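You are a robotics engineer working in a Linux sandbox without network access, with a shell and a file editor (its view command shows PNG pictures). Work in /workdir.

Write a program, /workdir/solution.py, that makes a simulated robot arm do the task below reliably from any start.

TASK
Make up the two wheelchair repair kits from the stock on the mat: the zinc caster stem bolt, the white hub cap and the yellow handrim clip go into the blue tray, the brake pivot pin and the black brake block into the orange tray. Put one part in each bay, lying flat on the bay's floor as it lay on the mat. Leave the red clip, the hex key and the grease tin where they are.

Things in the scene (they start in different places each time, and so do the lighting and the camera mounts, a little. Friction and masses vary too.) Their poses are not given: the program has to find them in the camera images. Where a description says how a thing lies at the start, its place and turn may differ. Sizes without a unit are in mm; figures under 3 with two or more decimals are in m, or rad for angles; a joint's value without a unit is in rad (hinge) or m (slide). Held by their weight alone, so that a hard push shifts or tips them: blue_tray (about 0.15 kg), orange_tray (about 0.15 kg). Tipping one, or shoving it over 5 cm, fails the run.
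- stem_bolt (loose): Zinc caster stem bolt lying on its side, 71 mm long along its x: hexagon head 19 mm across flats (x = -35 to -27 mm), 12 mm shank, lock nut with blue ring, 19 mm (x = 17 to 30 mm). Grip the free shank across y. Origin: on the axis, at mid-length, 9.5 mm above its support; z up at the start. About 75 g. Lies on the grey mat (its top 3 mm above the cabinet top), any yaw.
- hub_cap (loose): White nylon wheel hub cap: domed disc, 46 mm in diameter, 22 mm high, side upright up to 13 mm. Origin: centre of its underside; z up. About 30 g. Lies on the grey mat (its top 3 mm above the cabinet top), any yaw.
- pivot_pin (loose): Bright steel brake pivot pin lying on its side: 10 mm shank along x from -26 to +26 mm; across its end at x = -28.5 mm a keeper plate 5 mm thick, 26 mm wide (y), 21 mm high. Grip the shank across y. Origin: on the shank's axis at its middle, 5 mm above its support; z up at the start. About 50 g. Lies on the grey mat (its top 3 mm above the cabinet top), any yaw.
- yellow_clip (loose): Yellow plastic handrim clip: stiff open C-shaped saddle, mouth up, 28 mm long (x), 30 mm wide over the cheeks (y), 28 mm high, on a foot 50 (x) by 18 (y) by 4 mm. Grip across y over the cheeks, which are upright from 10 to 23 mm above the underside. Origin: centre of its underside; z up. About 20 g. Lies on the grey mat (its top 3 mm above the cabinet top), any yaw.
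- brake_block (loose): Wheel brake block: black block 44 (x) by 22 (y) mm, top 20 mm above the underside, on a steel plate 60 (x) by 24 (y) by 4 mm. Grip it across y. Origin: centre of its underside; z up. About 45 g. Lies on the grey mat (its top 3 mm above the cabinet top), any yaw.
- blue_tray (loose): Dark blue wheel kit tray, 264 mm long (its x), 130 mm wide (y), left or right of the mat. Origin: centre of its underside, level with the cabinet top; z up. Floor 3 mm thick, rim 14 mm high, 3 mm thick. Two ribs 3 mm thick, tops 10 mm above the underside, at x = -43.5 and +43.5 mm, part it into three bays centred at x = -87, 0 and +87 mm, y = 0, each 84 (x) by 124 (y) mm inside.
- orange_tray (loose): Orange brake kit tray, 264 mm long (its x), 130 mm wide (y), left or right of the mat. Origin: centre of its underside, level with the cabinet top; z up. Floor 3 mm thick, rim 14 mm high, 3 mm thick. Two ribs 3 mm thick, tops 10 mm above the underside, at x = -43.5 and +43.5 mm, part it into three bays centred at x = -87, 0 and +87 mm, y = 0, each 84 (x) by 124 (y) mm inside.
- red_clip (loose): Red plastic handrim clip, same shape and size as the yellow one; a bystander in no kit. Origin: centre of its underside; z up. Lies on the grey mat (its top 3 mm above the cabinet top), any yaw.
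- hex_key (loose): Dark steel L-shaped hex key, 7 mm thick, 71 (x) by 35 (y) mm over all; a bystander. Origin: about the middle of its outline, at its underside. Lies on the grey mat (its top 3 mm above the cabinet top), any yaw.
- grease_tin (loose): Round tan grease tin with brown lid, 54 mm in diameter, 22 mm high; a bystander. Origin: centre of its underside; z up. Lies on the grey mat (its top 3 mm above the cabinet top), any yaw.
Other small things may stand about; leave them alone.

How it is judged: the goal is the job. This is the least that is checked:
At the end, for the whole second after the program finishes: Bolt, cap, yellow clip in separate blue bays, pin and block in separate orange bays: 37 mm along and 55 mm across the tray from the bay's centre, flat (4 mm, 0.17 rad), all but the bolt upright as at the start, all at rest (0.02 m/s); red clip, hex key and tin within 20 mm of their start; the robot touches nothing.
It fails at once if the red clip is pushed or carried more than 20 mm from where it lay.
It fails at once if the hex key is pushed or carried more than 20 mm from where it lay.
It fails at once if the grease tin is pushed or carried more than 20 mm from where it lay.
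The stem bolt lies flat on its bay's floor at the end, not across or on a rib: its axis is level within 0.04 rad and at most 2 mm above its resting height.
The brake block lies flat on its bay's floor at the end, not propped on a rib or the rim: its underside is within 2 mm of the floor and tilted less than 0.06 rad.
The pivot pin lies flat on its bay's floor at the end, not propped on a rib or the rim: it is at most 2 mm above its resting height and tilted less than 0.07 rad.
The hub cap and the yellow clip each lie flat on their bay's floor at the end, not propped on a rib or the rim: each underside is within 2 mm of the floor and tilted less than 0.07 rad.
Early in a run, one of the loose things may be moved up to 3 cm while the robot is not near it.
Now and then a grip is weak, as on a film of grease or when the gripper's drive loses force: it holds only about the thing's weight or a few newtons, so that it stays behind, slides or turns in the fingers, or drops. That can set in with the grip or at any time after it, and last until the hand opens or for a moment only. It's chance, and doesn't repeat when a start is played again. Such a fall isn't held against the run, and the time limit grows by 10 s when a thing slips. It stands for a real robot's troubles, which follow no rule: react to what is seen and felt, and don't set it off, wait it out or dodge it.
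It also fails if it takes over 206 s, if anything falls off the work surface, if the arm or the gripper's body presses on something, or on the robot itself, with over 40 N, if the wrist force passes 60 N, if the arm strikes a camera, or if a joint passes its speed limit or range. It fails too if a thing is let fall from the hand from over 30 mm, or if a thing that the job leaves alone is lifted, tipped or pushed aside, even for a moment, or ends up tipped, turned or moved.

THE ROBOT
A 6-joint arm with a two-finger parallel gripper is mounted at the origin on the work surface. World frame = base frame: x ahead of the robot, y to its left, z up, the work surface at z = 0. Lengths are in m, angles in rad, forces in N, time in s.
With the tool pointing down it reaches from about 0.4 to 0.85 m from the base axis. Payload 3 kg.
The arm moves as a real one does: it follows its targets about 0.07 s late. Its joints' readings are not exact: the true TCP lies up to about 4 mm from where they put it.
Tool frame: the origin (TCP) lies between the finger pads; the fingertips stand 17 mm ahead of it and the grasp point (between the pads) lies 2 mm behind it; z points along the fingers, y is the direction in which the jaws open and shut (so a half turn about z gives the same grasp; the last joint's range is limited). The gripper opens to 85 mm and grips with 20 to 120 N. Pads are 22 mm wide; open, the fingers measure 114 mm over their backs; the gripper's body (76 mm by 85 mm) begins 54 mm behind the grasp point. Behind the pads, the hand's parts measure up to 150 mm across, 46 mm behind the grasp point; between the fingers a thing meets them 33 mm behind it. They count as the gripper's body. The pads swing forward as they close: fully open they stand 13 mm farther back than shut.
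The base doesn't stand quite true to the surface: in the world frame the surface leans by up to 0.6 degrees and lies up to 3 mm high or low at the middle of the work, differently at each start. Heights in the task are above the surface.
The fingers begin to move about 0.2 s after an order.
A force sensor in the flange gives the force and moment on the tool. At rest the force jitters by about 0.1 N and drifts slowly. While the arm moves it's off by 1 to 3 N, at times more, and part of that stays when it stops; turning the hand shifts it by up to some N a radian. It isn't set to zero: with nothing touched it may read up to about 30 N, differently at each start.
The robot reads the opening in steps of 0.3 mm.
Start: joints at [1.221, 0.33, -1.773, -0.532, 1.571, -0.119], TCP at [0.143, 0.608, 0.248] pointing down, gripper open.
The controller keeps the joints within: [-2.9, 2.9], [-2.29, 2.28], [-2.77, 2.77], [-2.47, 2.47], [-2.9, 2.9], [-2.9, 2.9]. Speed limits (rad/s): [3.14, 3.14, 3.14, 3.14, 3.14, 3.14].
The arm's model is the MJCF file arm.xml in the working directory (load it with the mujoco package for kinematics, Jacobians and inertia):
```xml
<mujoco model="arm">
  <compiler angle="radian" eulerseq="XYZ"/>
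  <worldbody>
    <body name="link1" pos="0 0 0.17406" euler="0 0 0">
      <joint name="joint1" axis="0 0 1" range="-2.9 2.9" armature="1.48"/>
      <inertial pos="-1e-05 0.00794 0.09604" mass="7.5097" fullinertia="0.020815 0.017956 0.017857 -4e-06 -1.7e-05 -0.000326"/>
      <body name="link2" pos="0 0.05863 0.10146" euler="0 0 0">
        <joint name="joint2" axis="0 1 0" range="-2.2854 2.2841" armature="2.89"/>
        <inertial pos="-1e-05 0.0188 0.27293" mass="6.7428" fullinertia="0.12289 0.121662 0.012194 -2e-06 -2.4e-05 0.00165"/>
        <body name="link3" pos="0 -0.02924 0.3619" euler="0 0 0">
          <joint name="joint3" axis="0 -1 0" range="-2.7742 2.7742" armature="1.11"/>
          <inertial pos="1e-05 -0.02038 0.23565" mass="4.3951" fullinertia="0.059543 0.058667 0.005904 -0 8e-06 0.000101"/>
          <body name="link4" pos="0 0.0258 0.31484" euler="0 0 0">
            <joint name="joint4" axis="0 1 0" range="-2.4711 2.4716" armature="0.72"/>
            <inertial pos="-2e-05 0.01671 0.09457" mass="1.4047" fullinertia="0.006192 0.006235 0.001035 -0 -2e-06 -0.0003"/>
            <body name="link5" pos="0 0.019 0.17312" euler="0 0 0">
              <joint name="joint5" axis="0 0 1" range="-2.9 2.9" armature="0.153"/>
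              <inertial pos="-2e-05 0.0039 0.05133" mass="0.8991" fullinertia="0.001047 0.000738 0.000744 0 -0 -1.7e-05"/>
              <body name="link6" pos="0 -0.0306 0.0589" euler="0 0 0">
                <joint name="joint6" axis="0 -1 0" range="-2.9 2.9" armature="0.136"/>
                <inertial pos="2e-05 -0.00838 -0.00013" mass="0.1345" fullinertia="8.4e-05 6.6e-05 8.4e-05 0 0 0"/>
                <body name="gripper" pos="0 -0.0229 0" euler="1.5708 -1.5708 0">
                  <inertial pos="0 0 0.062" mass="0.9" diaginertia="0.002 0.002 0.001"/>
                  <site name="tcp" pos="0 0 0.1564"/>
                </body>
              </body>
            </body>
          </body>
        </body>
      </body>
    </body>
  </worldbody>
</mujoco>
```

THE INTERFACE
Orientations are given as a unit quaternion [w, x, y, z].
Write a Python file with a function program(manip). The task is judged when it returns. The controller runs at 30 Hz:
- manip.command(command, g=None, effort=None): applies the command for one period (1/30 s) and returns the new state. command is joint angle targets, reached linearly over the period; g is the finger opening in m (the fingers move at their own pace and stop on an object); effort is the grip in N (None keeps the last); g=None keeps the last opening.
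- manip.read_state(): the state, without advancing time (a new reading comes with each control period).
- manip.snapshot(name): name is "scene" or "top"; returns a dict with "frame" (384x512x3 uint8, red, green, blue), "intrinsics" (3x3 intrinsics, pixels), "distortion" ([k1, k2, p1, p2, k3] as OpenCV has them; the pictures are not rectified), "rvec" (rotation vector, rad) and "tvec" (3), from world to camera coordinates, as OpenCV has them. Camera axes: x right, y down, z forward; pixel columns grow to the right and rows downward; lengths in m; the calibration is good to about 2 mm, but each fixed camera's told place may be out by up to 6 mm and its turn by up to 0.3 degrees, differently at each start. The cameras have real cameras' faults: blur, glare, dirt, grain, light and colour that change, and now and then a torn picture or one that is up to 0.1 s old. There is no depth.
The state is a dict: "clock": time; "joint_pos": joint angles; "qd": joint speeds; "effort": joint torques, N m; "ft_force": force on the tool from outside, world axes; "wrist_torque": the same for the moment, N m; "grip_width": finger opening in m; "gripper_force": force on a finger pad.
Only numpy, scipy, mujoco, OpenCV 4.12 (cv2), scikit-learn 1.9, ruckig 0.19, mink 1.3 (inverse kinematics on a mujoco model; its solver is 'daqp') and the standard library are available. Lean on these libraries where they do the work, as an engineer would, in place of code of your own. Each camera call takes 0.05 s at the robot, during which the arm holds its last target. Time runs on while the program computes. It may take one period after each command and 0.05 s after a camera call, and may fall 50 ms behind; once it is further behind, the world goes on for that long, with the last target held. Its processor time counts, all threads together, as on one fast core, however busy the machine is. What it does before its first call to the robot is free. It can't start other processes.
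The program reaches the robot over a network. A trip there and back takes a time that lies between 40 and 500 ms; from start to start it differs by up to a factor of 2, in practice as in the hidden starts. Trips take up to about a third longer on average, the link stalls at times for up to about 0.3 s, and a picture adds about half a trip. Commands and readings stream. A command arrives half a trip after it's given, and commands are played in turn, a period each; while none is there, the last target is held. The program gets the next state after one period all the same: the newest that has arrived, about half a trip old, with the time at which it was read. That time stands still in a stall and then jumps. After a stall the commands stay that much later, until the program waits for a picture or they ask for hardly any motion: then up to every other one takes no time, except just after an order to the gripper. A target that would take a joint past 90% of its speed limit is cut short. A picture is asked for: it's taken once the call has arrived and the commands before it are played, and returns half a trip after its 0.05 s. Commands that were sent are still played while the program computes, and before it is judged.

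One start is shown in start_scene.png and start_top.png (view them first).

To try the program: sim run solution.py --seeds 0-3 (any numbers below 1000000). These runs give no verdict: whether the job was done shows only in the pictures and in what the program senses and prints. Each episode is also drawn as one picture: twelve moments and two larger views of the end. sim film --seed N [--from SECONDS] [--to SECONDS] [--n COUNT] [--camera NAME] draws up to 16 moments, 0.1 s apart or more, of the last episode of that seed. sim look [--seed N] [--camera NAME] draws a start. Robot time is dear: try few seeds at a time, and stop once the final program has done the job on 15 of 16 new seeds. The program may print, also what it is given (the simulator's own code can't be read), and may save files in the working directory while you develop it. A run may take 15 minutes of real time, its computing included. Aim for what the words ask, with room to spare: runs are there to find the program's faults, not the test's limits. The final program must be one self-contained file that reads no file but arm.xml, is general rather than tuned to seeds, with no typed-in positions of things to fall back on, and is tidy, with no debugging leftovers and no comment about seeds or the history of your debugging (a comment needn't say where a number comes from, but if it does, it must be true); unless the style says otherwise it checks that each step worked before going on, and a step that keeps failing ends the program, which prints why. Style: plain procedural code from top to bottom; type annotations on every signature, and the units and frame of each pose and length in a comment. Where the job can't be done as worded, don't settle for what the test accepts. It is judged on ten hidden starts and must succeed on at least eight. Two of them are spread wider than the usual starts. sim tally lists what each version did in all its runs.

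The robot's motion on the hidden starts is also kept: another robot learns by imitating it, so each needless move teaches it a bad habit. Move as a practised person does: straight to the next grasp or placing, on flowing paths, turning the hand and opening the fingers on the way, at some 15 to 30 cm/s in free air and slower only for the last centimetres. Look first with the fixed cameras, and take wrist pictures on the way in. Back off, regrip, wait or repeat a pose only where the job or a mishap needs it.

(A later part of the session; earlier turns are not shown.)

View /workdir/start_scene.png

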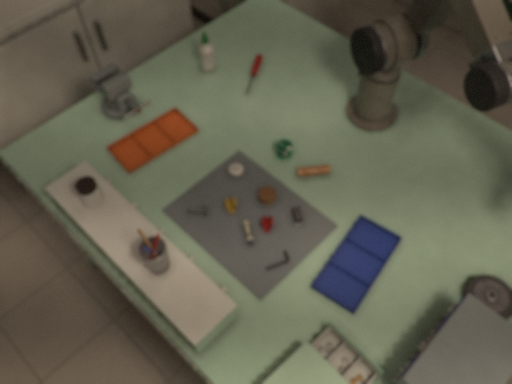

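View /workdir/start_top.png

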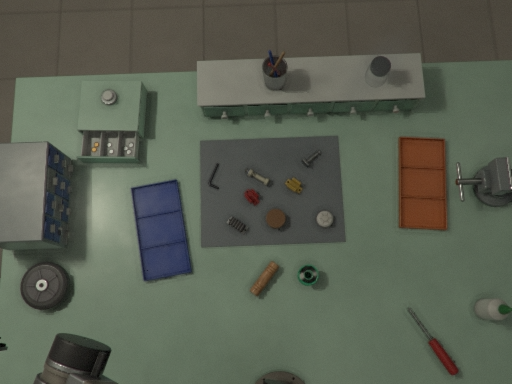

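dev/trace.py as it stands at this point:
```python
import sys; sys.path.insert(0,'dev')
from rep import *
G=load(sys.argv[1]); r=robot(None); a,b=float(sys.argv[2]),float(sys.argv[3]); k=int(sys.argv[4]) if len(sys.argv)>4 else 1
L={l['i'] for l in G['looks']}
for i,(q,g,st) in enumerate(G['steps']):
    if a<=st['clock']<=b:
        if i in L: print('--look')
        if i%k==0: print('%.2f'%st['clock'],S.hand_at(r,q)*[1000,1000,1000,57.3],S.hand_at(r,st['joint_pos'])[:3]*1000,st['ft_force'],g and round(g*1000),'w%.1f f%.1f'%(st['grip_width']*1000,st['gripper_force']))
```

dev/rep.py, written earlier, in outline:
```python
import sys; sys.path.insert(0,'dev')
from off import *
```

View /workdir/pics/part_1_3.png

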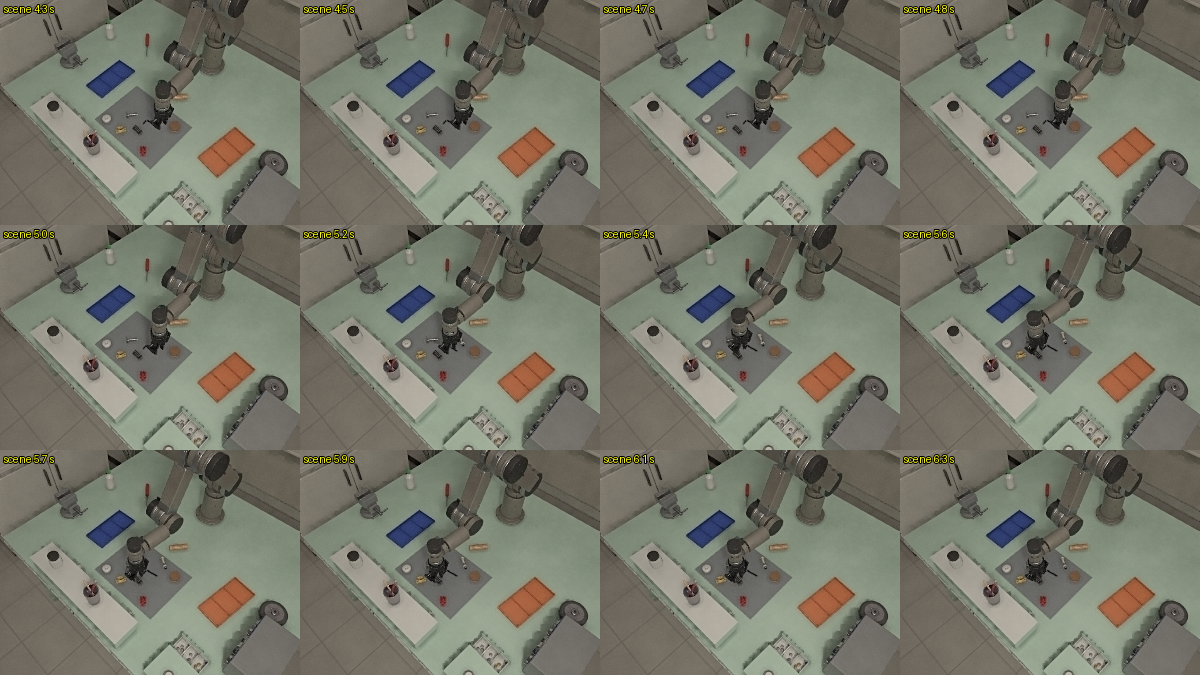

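```bash
cd /workdir; wc -l solution.py; python dev/trace.py 6 15 17.4 2; echo; python dev/trace.py 6 20.6 23.2 2; echo; python dev/trace.py 5 40.5 43 1;  python dev/trace.py 5 35.3 36.6 2; sim film --seed 5 --from 40.8 --to 42.0 --n 8
```

```bash
cd /workdir; cat > dev/markcal.py <<'E'
import sys,glob; sys.path.insert(0,'dev')
from rep import *
np.set_printoptions(precision=2)
D=[]
for f in sorted(glob.glob('runs/s*.pkl')):
    G=pickle.load(open(f,'rb')); r=robot(None); LK=G['looks']; fin=S.World(**LK[-1]['world'])
    for k,l in enumerate(LK[:-1]):
        n=l['held']; w=S.World(**l['world'])
        if n and S.bay_of(w,n) is not None and n in w.unsure and l['i']<len(G['steps']):
            nxt=[m for m in LK[k+1:] if n not in m['world']['unsure']]
            if not nxt: continue
            h=S.hand_at(r,G['steps'][l['i']][2]['joint_pos']); j=np.array([-np.sin(h[3]),np.cos(h[3])])
            D.append((f,n,l,j,(nxt[0]['world']['things'][n][:2]-h[:2])@j,w))
print(len(D))
for H in(.258,.263,.268,.273):
  for R in(.030,.031,.032,.033):
    S.MARK_HEIGHT,S.MARK_RADIUS=H,R; e=[];M=[]
    for f,n,l,j,t,w in D:
        r=robot(None,l['q']); w.marks=[]; S.find_mark(r,w,l['shot'])
        if w.marks: e.append((t-w.marks[0][2:]@j)*1000); rad=r.hand[:2]/np.linalg.norm(r.hand[:2]); M.append([j[0],j[1]*np.sign(r.hand[1])])
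    e=np.array(e); M=np.array(M); print(H,R,len(e),'rms %.2f max %.1f'%(np.sqrt((e**2).mean()),abs(e).max()),'bias x, outward y',np.linalg.lstsq(M,e)[0])
E
python dev/markcal.py
```

```text
1096 solution.py
15.01 [684.1 -29.5  22.1 120.4] [684.4 -29.5  23. ] [-9.9  9.2  7.1] None w34.0 f2.7
15.07 [684.1 -29.5  22.1 120.4] [684.4 -29.5  23. ] [-10.    9.1   7.3] None w34.0 f2.7
15.12 [684.1 -29.5  22.1 120.4] [684.4 -29.5  23. ] [-9.9  9.4  7.5] None w34.0 f2.7
15.19 [684.1 -29.5  22.1 120.4] [684.4 -29.5  23. ] [-9.8  9.   7.3] None w34.0 f2.7
15.27 [684.1 -29.5  22.1 120.4] [684.4 -29.5  23. ] [-10.    9.3   7.4] None w34.0 f2.7
15.33 [684.1 -29.5  22.1 120.4] [684.4 -29.5  23. ] [-10.3   9.1   7.4] None w34.0 f2.7
15.38 [684.1 -29.5  22.1 120.4] [684.5 -29.6  23. ] [-14.8  10.5  14.2] None w34.0 f6.0
15.38 [684.1 -29.5  22.4 120.4] [684.5 -29.6  23. ] [-14.8  10.5  14.2] None w34.0 f6.0
15.43 [684.1 -29.5  24.  120.4] [684.5 -29.6  23. ] [-17.2  11.5  17. ] None w34.0 f7.5
15.50 [684.1 -29.5  25.6 120.4] [684.5 -29.6  23. ] [-16.8  11.1  17. ] None w34.0 f7.4
15.67 [684.1 -29.5  25.9 120.4] [684.5 -29.6  23. ] [-17.   11.2  17.2] None w34.0 f7.4
--look
16.47 [684.1 -29.5  25.9 120.4] [685.3 -29.8  24. ] [-8.9  7.9 23.5] None w9.0 f28.8
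16.53 [684.1 -29.5  26.9 120.4] [685.3 -29.8  24. ] [-9.1  8.  23.7] None w9.0 f28.6
16.57 [684.1 -29.5  30.7 120.4] [685.3 -29.8  24. ] [-9.   8.2 23.5] None w9.0 f28.6
16.63 [684.1 -29.5  38.3 120.4] [685.3 -29.8  24. ] [-9.2  8.3 23.4] None w9.0 f28.6
16.72 [683.9 -29.7  48.2 120.4] [685.3 -29.8  24. ] [-9.1  8.1 23.5] None w9.0 f28.6
16.78 [682.9 -31.   58.6 120.2] [685.3 -29.8  24. ] [-9.   8.2 23.3] None w9.0 f28.6
16.86 [680.  -34.5  67.6 119.8] [685.3 -29.8  24. ] [-9.1  8.4 23.5] None w9.0 f28.6
16.93 [674.8 -40.9  73.3 119. ] [685.3 -29.8  24.4] [-5.6  8.4  0.6] None w9.0 f19.5
16.99 [667.1 -50.4  75.5 117.8] [685.4 -29.8  27.4] [-6.7  7.5 -1.3] None w9.0 f19.5
17.05 [657.2 -62.5  75.8 116.3] [686.1 -29.9  34.2] [-6.8  7.7 -0.3] None w9.0 f19.5
17.05 [646.  -76.2  75.8 114.6] [686.1 -29.9  34.2] [-6.8  7.7 -0.3] None w9.0 f19.5
17.05 [634.4 -90.5  75.8 112.8] [686.1 -29.9  34.2] [-6.8  7.7 -0.3] None w9.0 f19.5
17.18 [ 622.7 -104.7   75.8  111. ] [686.  -29.9  54.9] [-6.5  8.6  0.6] None w9.0 f19.5
17.31 [ 611.1 -119.    75.8  109.2] [682.  -31.9  71.2] [-6.7  8.8  2.3] None w9.0 f19.5
17.40 [ 599.4 -133.3   75.8  107.4] [680.  -33.4  71.8] [-5.7  9.3  0.6] None w9.0 f19.5

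20.65 [ 462.3 -301.3   24.8   86.4] [ 462.4 -301.5   25.9] [-4.1  8.9  1.1] None w9.0 f19.5
20.72 [ 462.3 -301.3   24.8   86.4] [ 462.3 -301.4   25.5] [-4.2  8.6  0.9] None w9.0 f19.5
20.78 [ 462.3 -301.3   24.6   86.4] [ 462.2 -301.4   25.1] [-4.1  8.9  1.5] None w9.0 f19.5
20.85 [ 462.3 -301.3   24.5   86.4] [ 462.2 -301.3   25. ] [-4.   8.7  1.4] None w9.0 f19.6
20.92 [ 462.3 -301.3   24.3   86.4] [ 462.2 -301.4   25. ] [-4.8  9.7  4.1] None w9.0 f20.5
20.98 [ 462.3 -301.3   24.2   86.4] [ 462.3 -301.4   24.9] [-5.1  9.7  5.3] None w9.0 f21.5
21.06 [ 462.3 -301.3   24.    86.4] [ 462.3 -301.4   24.9] [-5.4  9.7  5.9] None w9.0 f21.7
21.12 [ 462.3 -301.3   24.    86.4] [ 462.3 -301.4   24.9] [-5.   9.7  6. ] None w9.0 f21.7
21.18 [ 462.3 -301.3   24.    86.4] [ 462.3 -301.4   24.9] [-5.4  9.6  5.8] None w9.0 f21.7
21.25 [ 462.3 -301.3   24.    86.4] [ 462.3 -301.4   24.9] [-5.3  9.8  5.8] None w9.0 f21.7
21.32 [ 462.3 -301.3   24.    86.4] [ 462.5 -301.6   24.9] [-4.8  9.6  6.9] None w9.0 f22.3
21.38 [ 462.3 -301.3   24.    86.4] [ 462.7 -301.8   24.9] [-5.4 10.3 10.8] None w9.0 f24.2
21.44 [ 462.3 -301.3   24.3   86.4] [ 462.8 -301.9   24.9] [-5.8 10.3 12.5] None w9.0 f24.9
21.51 [ 462.3 -301.3   25.2   86.4] [ 462.9 -302.    24.9] [-6.3 10.8 13.7] None w9.0 f25.5
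21.57 [ 462.3 -301.3   25.5   86.4] [ 462.9 -302.    24.9] [-6.7 10.6 13.8] None w9.0 f25.5
--look
22.31 [ 462.3 -301.3   25.5   86.4] [ 462.9 -301.9   24.8] [-3.4  8.9  2.7] None w19.9 f0.6
22.37 [ 462.3 -301.3   26.5   86.4] [ 462.9 -301.9   24.8] [-3.2  8.5  2.5] None w19.9 f0.6
22.43 [ 462.3 -301.3   30.1   86.4] [ 462.9 -301.9   24.8] [-3.2  8.6  2.4] None w19.9 f0.6
22.50 [ 462.3 -301.3   37.5   86.4] [ 462.9 -301.9   24.8] [-3.4  8.6  2.4] None w19.9 f0.6
22.57 [ 462.3 -301.3   47.6   86.4] [ 462.9 -301.9   24.8] [-3.1  7.8  5.9] None w19.9 f2.3
22.63 [ 462.6 -300.5   58.6   86.3] [ 462.8 -301.9   24.7] [-2.5  6.9 10.9] None w19.9 f5.0
22.70 [ 463.4 -297.8   68.6   86.1] [ 462.8 -301.9   24.7] [-2.1  6.7 11.1] 52 w19.9 f5.0
22.73 [ 465.4 -291.7   76.1   85.5] [ 462.8 -301.9   24.7] [-2.8  7.5  7.2] 52 w19.9 f3.2
22.78 [ 468.5 -281.9   79.7   84.7] [ 462.7 -301.8   24.8] [-3.5  8.6  1.4] 52 w19.9 f0.2
22.85 [ 472.7 -268.5   80.7   83.5] [ 462.8 -301.8   26.7] [-4.1  8.8 -0.3] 52 w19.9 f0.0
22.90 [ 477.8 -252.4   80.7   82. ] [ 463.3 -302.3   30.8] [-4.1  9.7 -0.3] 52 w19.9 f0.0
22.97 [ 483.3 -235.1   80.7   80.5] [ 464.2 -303.1   39.5] [-3.7  9.5  0.6] 52 w19.9 f0.0
23.13 [ 488.8 -217.5   80.7   78.9] [ 464.  -302.9   63.5] [-4.8  7.9  0.2] 52 w19.9 f0.0
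23.17 [ 494.4 -199.9   80.7   77.3] [ 464.  -302.4   68.5] [-5.5  6.6  0.8] 52 w19.9 f0.0

--look
41.12 [650.9  47.   26.7  44. ] [650.9  47.   26.7] [ 2.2 -7.4  4.9] None w10.9 f24.3
41.16 [650.9  47.   26.7  44. ] [650.9  47.   26.7] [ 3.3 -7.5  4.1] None w10.9 f23.4
41.19 [650.9  47.   27.   44. ] [650.9  47.   26.7] [ 3.6 -7.8  3.9] None w10.9 f23.4
41.23 [650.9  47.   27.7  44. ] [650.9  47.   26.7] [ 3.2 -7.6  4.1] None w10.9 f23.5
41.26 [650.9  47.   29.1  44. ] [650.9  47.   26.7] [ 3.2 -7.4  4.2] None w10.9 f23.5
41.29 [650.9  47.   31.4  44. ] [650.9  47.   26.7] [ 3.  -7.8  1.2] None w10.9 f23.2
41.32 [650.9  47.   34.7  44. ] [650.9  47.   26.7] [ 2.8 -7.9  0.4] None w10.9 f23.1
41.35 [650.9  47.   38.9  44. ] [650.9  47.   26.6] [ 2.3 -7.5 -0.6] None w11.2 f16.1
41.38 [650.9  47.   43.8  44. ] [650.9  47.   26.7] [ 2.6 -7.9 -0.4] None w11.6 f6.3
41.42 [650.9  46.9  49.1  44. ] [650.9  47.   26.6] [ 2.9 -7.5 -0.7] None w11.6 f4.1
41.45 [650.9  46.7  54.7  44.1] [650.9  47.   26.6] [ 2.7 -7.5 -0.6] None w11.6 f4.1
41.48 [650.7  46.2  60.2  44.1] [650.9  47.   26.6] [ 2.6 -7.8 -0.7] None w11.6 f4.1
41.52 [650.5  45.1  65.6  44.2] [650.9  47.   26.7] [ 2.8 -7.6 -0.6] None w11.6 f4.1
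41.55 [650.1  43.3  70.5  44.3] [650.9  47.   26.7] [ 2.8 -7.8 -0.5] None w11.6 f4.1
41.58 [649.6  40.7  74.7  44.6] [650.9  47.   26.6] [ 2.8 -7.9 -0.8] None w11.6 f4.1
41.62 [648.8  37.1  78.   44.8] [650.9  47.   26.7] [ 2.6 -7.6 -0.4] None w11.6 f4.1
41.65 [647.9  32.5  80.3  45.2] [650.9  47.   26.7] [ 3.  -7.5 -0.4] None w11.6 f4.1
41.68 [646.7  27.   81.7  45.6] [650.9  47.   26.7] [ 3.  -7.5 -0.9] None w11.6 f4.1
41.72 [645.3  20.6  82.4  46.2] [651.2  47.   27.6] [ 2.4 -7.6 -2.2] None w11.6 f4.0
41.74 [643.8  13.3  82.6  46.8] [651.5  47.   29.4] [ 2.8 -7.2 -2.2] None w11.6 f3.9
41.77 [642.1   5.3  82.7  47.4] [651.8  46.9  32.7] [ 2.7 -7.4 -2.9] None w11.6 f1.5
41.81 [640.3  -3.2  82.7  48.1] [652.2  46.9  37.2] [ 3.2 -7.5 -2.7] None w8.0 f0.0
41.84 [638.4 -12.1  82.7  48.8] [652.8  46.9  42.6] [ 2.6 -6.5 -2.5] None w2.6 f0.0
35.32 [ 370.4 -439.9   20.6   -5.3] [ 370.4 -439.9   22.1] [ 4.4 -8.5 -1.6] None w44.6 f20.6
35.36 [ 370.4 -439.9   20.6   -5.3] [ 370.5 -439.9   22. ] [ 4.7 -8.7 -1.6] None w44.6 f20.6
35.42 [ 370.4 -439.9   20.4   -5.3] [ 370.4 -439.9   21.8] [ 4.8 -8.5 -1.5] None w44.6 f20.6
35.48 [ 370.4 -439.9   20.2   -5.3] [ 370.4 -439.9   21.6] [ 4.9 -8.7 -1.2] None w44.6 f20.6
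35.55 [ 370.4 -439.9   20.1   -5.3] [ 370.4 -439.9   21.5] [ 4.7 -8.9 -1.5] None w44.6 f20.6
35.62 [ 370.4 -439.9   19.9   -5.3] [ 370.4 -439.9   21.2] [ 4.6 -8.6 -1.3] None w44.6 f20.6
35.69 [ 370.4 -439.9   19.6   -5.3] [ 370.5 -439.9   21. ] [ 4.1 -8.   0.7] None w44.6 f20.8
35.79 [ 370.4 -439.9   19.5   -5.3] [ 370.5 -440.    20.8] [ 4.3 -8.6  0.6] None w44.6 f21.0
35.86 [ 370.4 -439.9   19.3   -5.3] [ 370.5 -440.    20.7] [ 4.5 -8.4  0.3] None w44.6 f21.2
35.90 [ 370.4 -439.9   19.2   -5.3] [ 370.5 -440.    20.7] [ 4.6 -8.5  0.7] None w44.6 f21.3
35.97 [ 370.4 -439.9   19.1   -5.3] [ 370.5 -440.    20.4] [ 4.7 -8.5  0.5] None w44.6 f16.9
36.03 [ 370.4 -439.9   19.    -5.3] [ 370.5 -439.9   20.2] [ 4.8 -8.5  0.6] None w44.6 f15.8
36.10 [ 370.4 -439.9   19.7   -5.3] [ 370.4 -439.9   19.9] [ 5.3 -8.4  0.3] None w44.6 f15.7
36.20 [ 370.4 -439.9   20.8   -5.3] [ 370.4 -439.8   19.5] [ 5.  -8.5  0.5] None w44.9 f15.7
36.27 [ 370.4 -439.9   21.1   -5.3] [ 370.4 -439.8   19.3] [ 5.  -8.3  0.5] None w44.9 f15.7
picture: /workdir/pics/part_2_5.png
```

```text
39
0.258 0.03 39 rms 5.45 max 10.5 bias x, outward y [-4.9  -5.54]
0.258 0.031 39 rms 4.75 max 9.6 bias x, outward y [-4.31 -4.37]
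0.258 0.032 39 rms 3.97 max 8.4 bias x, outward y [-3.59 -3.27]
0.258 0.033 39 rms 3.35 max 7.2 bias x, outward y [-2.99 -2.31]
0.263 0.03 39 rms 4.20 max 9.3 bias x, outward y [-3.76 -3.52]
0.263 0.031 39 rms 3.52 max 8.5 bias x, outward y [-3.1  -2.45]
0.263 0.032 39 rms 2.84 max 7.0 bias x, outward y [-2.38 -1.38]
0.263 0.033 39 rms 2.28 max 5.8 bias x, outward y [-1.66 -0.25]
0.268 0.03 39 rms 3.11 max 8.2 bias x, outward y [-2.54 -1.61]
0.268 0.031 39 rms 2.59 max 7.4 bias x, outward y [-1.9 -0.6]
0.268 0.032 39 rms 2.14 max 5.8 bias x, outward y [-1.21  0.34]
0.268 0.033 39 rms 2.05 max 5.1 bias x, outward y [-0.56  1.38]
0.273 0.03 39 rms 2.37 max 6.8 bias x, outward y [-1.33  0.34]
0.273 0.031 39 rms 2.21 max 5.9 bias x, outward y [-0.67  1.39]
0.273 0.032 39 rms 2.26 max 4.8 bias x, outward y [-0.02  2.33]
0.273 0.033 39 rms 2.67 max 6.0 bias x, outward y [0.69 3.46]
```

```bash
cd /workdir; cat > dev/tear.py <<'E'
import sys,glob; sys.path.insert(0,'dev')
from rep import *
N=0
for f in sorted(glob.glob('runs/s*.pkl')):
    G=pickle.load(open(f,'rb')); F=np.array([l['shot']['frame'].astype(np.float32).mean(2) for l in G['looks']])
    H=np.array([np.log(x+5)-cv2.GaussianBlur(np.log(x+5),(0,0),3) for x in F]); ref=np.median(H,0)
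    for k,h in enumerate(H):
        N+=1
        c=np.array([(np.roll(h,d,1)*ref).sum(1) for d in range(-20,21)]); c=cv2.blur(c,(7,1)); sh=c.argmax(0)-20
        bad=np.flatnonzero(sh[:300]!=0); g=cv2.phaseCorrelate(ref[:200],h[:200])[0]
        sharp=h[40:130].std()/ref[40:130].std()
        if len(bad)>5 or max(map(abs,g))>.25 or sharp<.85: print(f,k,len(bad),bad[[0,-1]] if len(bad) else '',np.median(sh[bad]) if len(bad) else '',np.round(g,2),sharp)
    print(f,'brightness',F[:,:150].mean((1,2)).round(), len({tuple(l['shot']['tvec']) for l in G['looks']}))
print(N)
E
python dev/tear.py; grep -c "" solution.py; grep -n "^def " solution.py | awk '{print $2}' | cut -d'(' -f1 | sort | uniq -d
```

View /workdir/pics/film_13_6.png

```text
runs/s1.pkl brightness [108. 111. 111. 114. 114. 115. 113. 103. 106. 101. 107. 101. 109. 113. 111.] 1
runs/s2.pkl 2 7 [264 270] -2.0 [0. 0.] 1.0438554
runs/s2.pkl brightness [ 89.  98. 101.  98.  98.  99. 100. 101. 101.  99.  99.  96.  98.  96.  94.] 1
runs/s3.pkl brightness [110. 119. 122. 117. 117. 123. 117. 122. 116. 119. 114. 122. 115. 115.] 1
runs/s4.pkl brightness [84. 86. 87. 89. 90. 84. 90. 84. 87. 88. 87. 85. 87. 86.] 1
runs/s5.pkl brightness [112. 128. 127. 130. 125. 128. 123. 117. 123. 115. 126.] 1
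runs/s6.pkl brightness [83. 86. 86. 88. 88. 84. 87. 87. 87. 87. 88. 86. 87. 87.] 1
runs/s7.pkl brightness [110. 115. 118. 118. 120. 120. 121. 116. 120. 114. 117. 113. 117.] 1
runs/s8.pkl 9 9 [286 295] 5.0 [-0.  0.] 1.1141976
runs/s8.pkl brightness [65. 73. 75. 78. 77. 76. 74. 77. 72. 69. 73. 68. 74. 67. 71.] 1
111
1096
```

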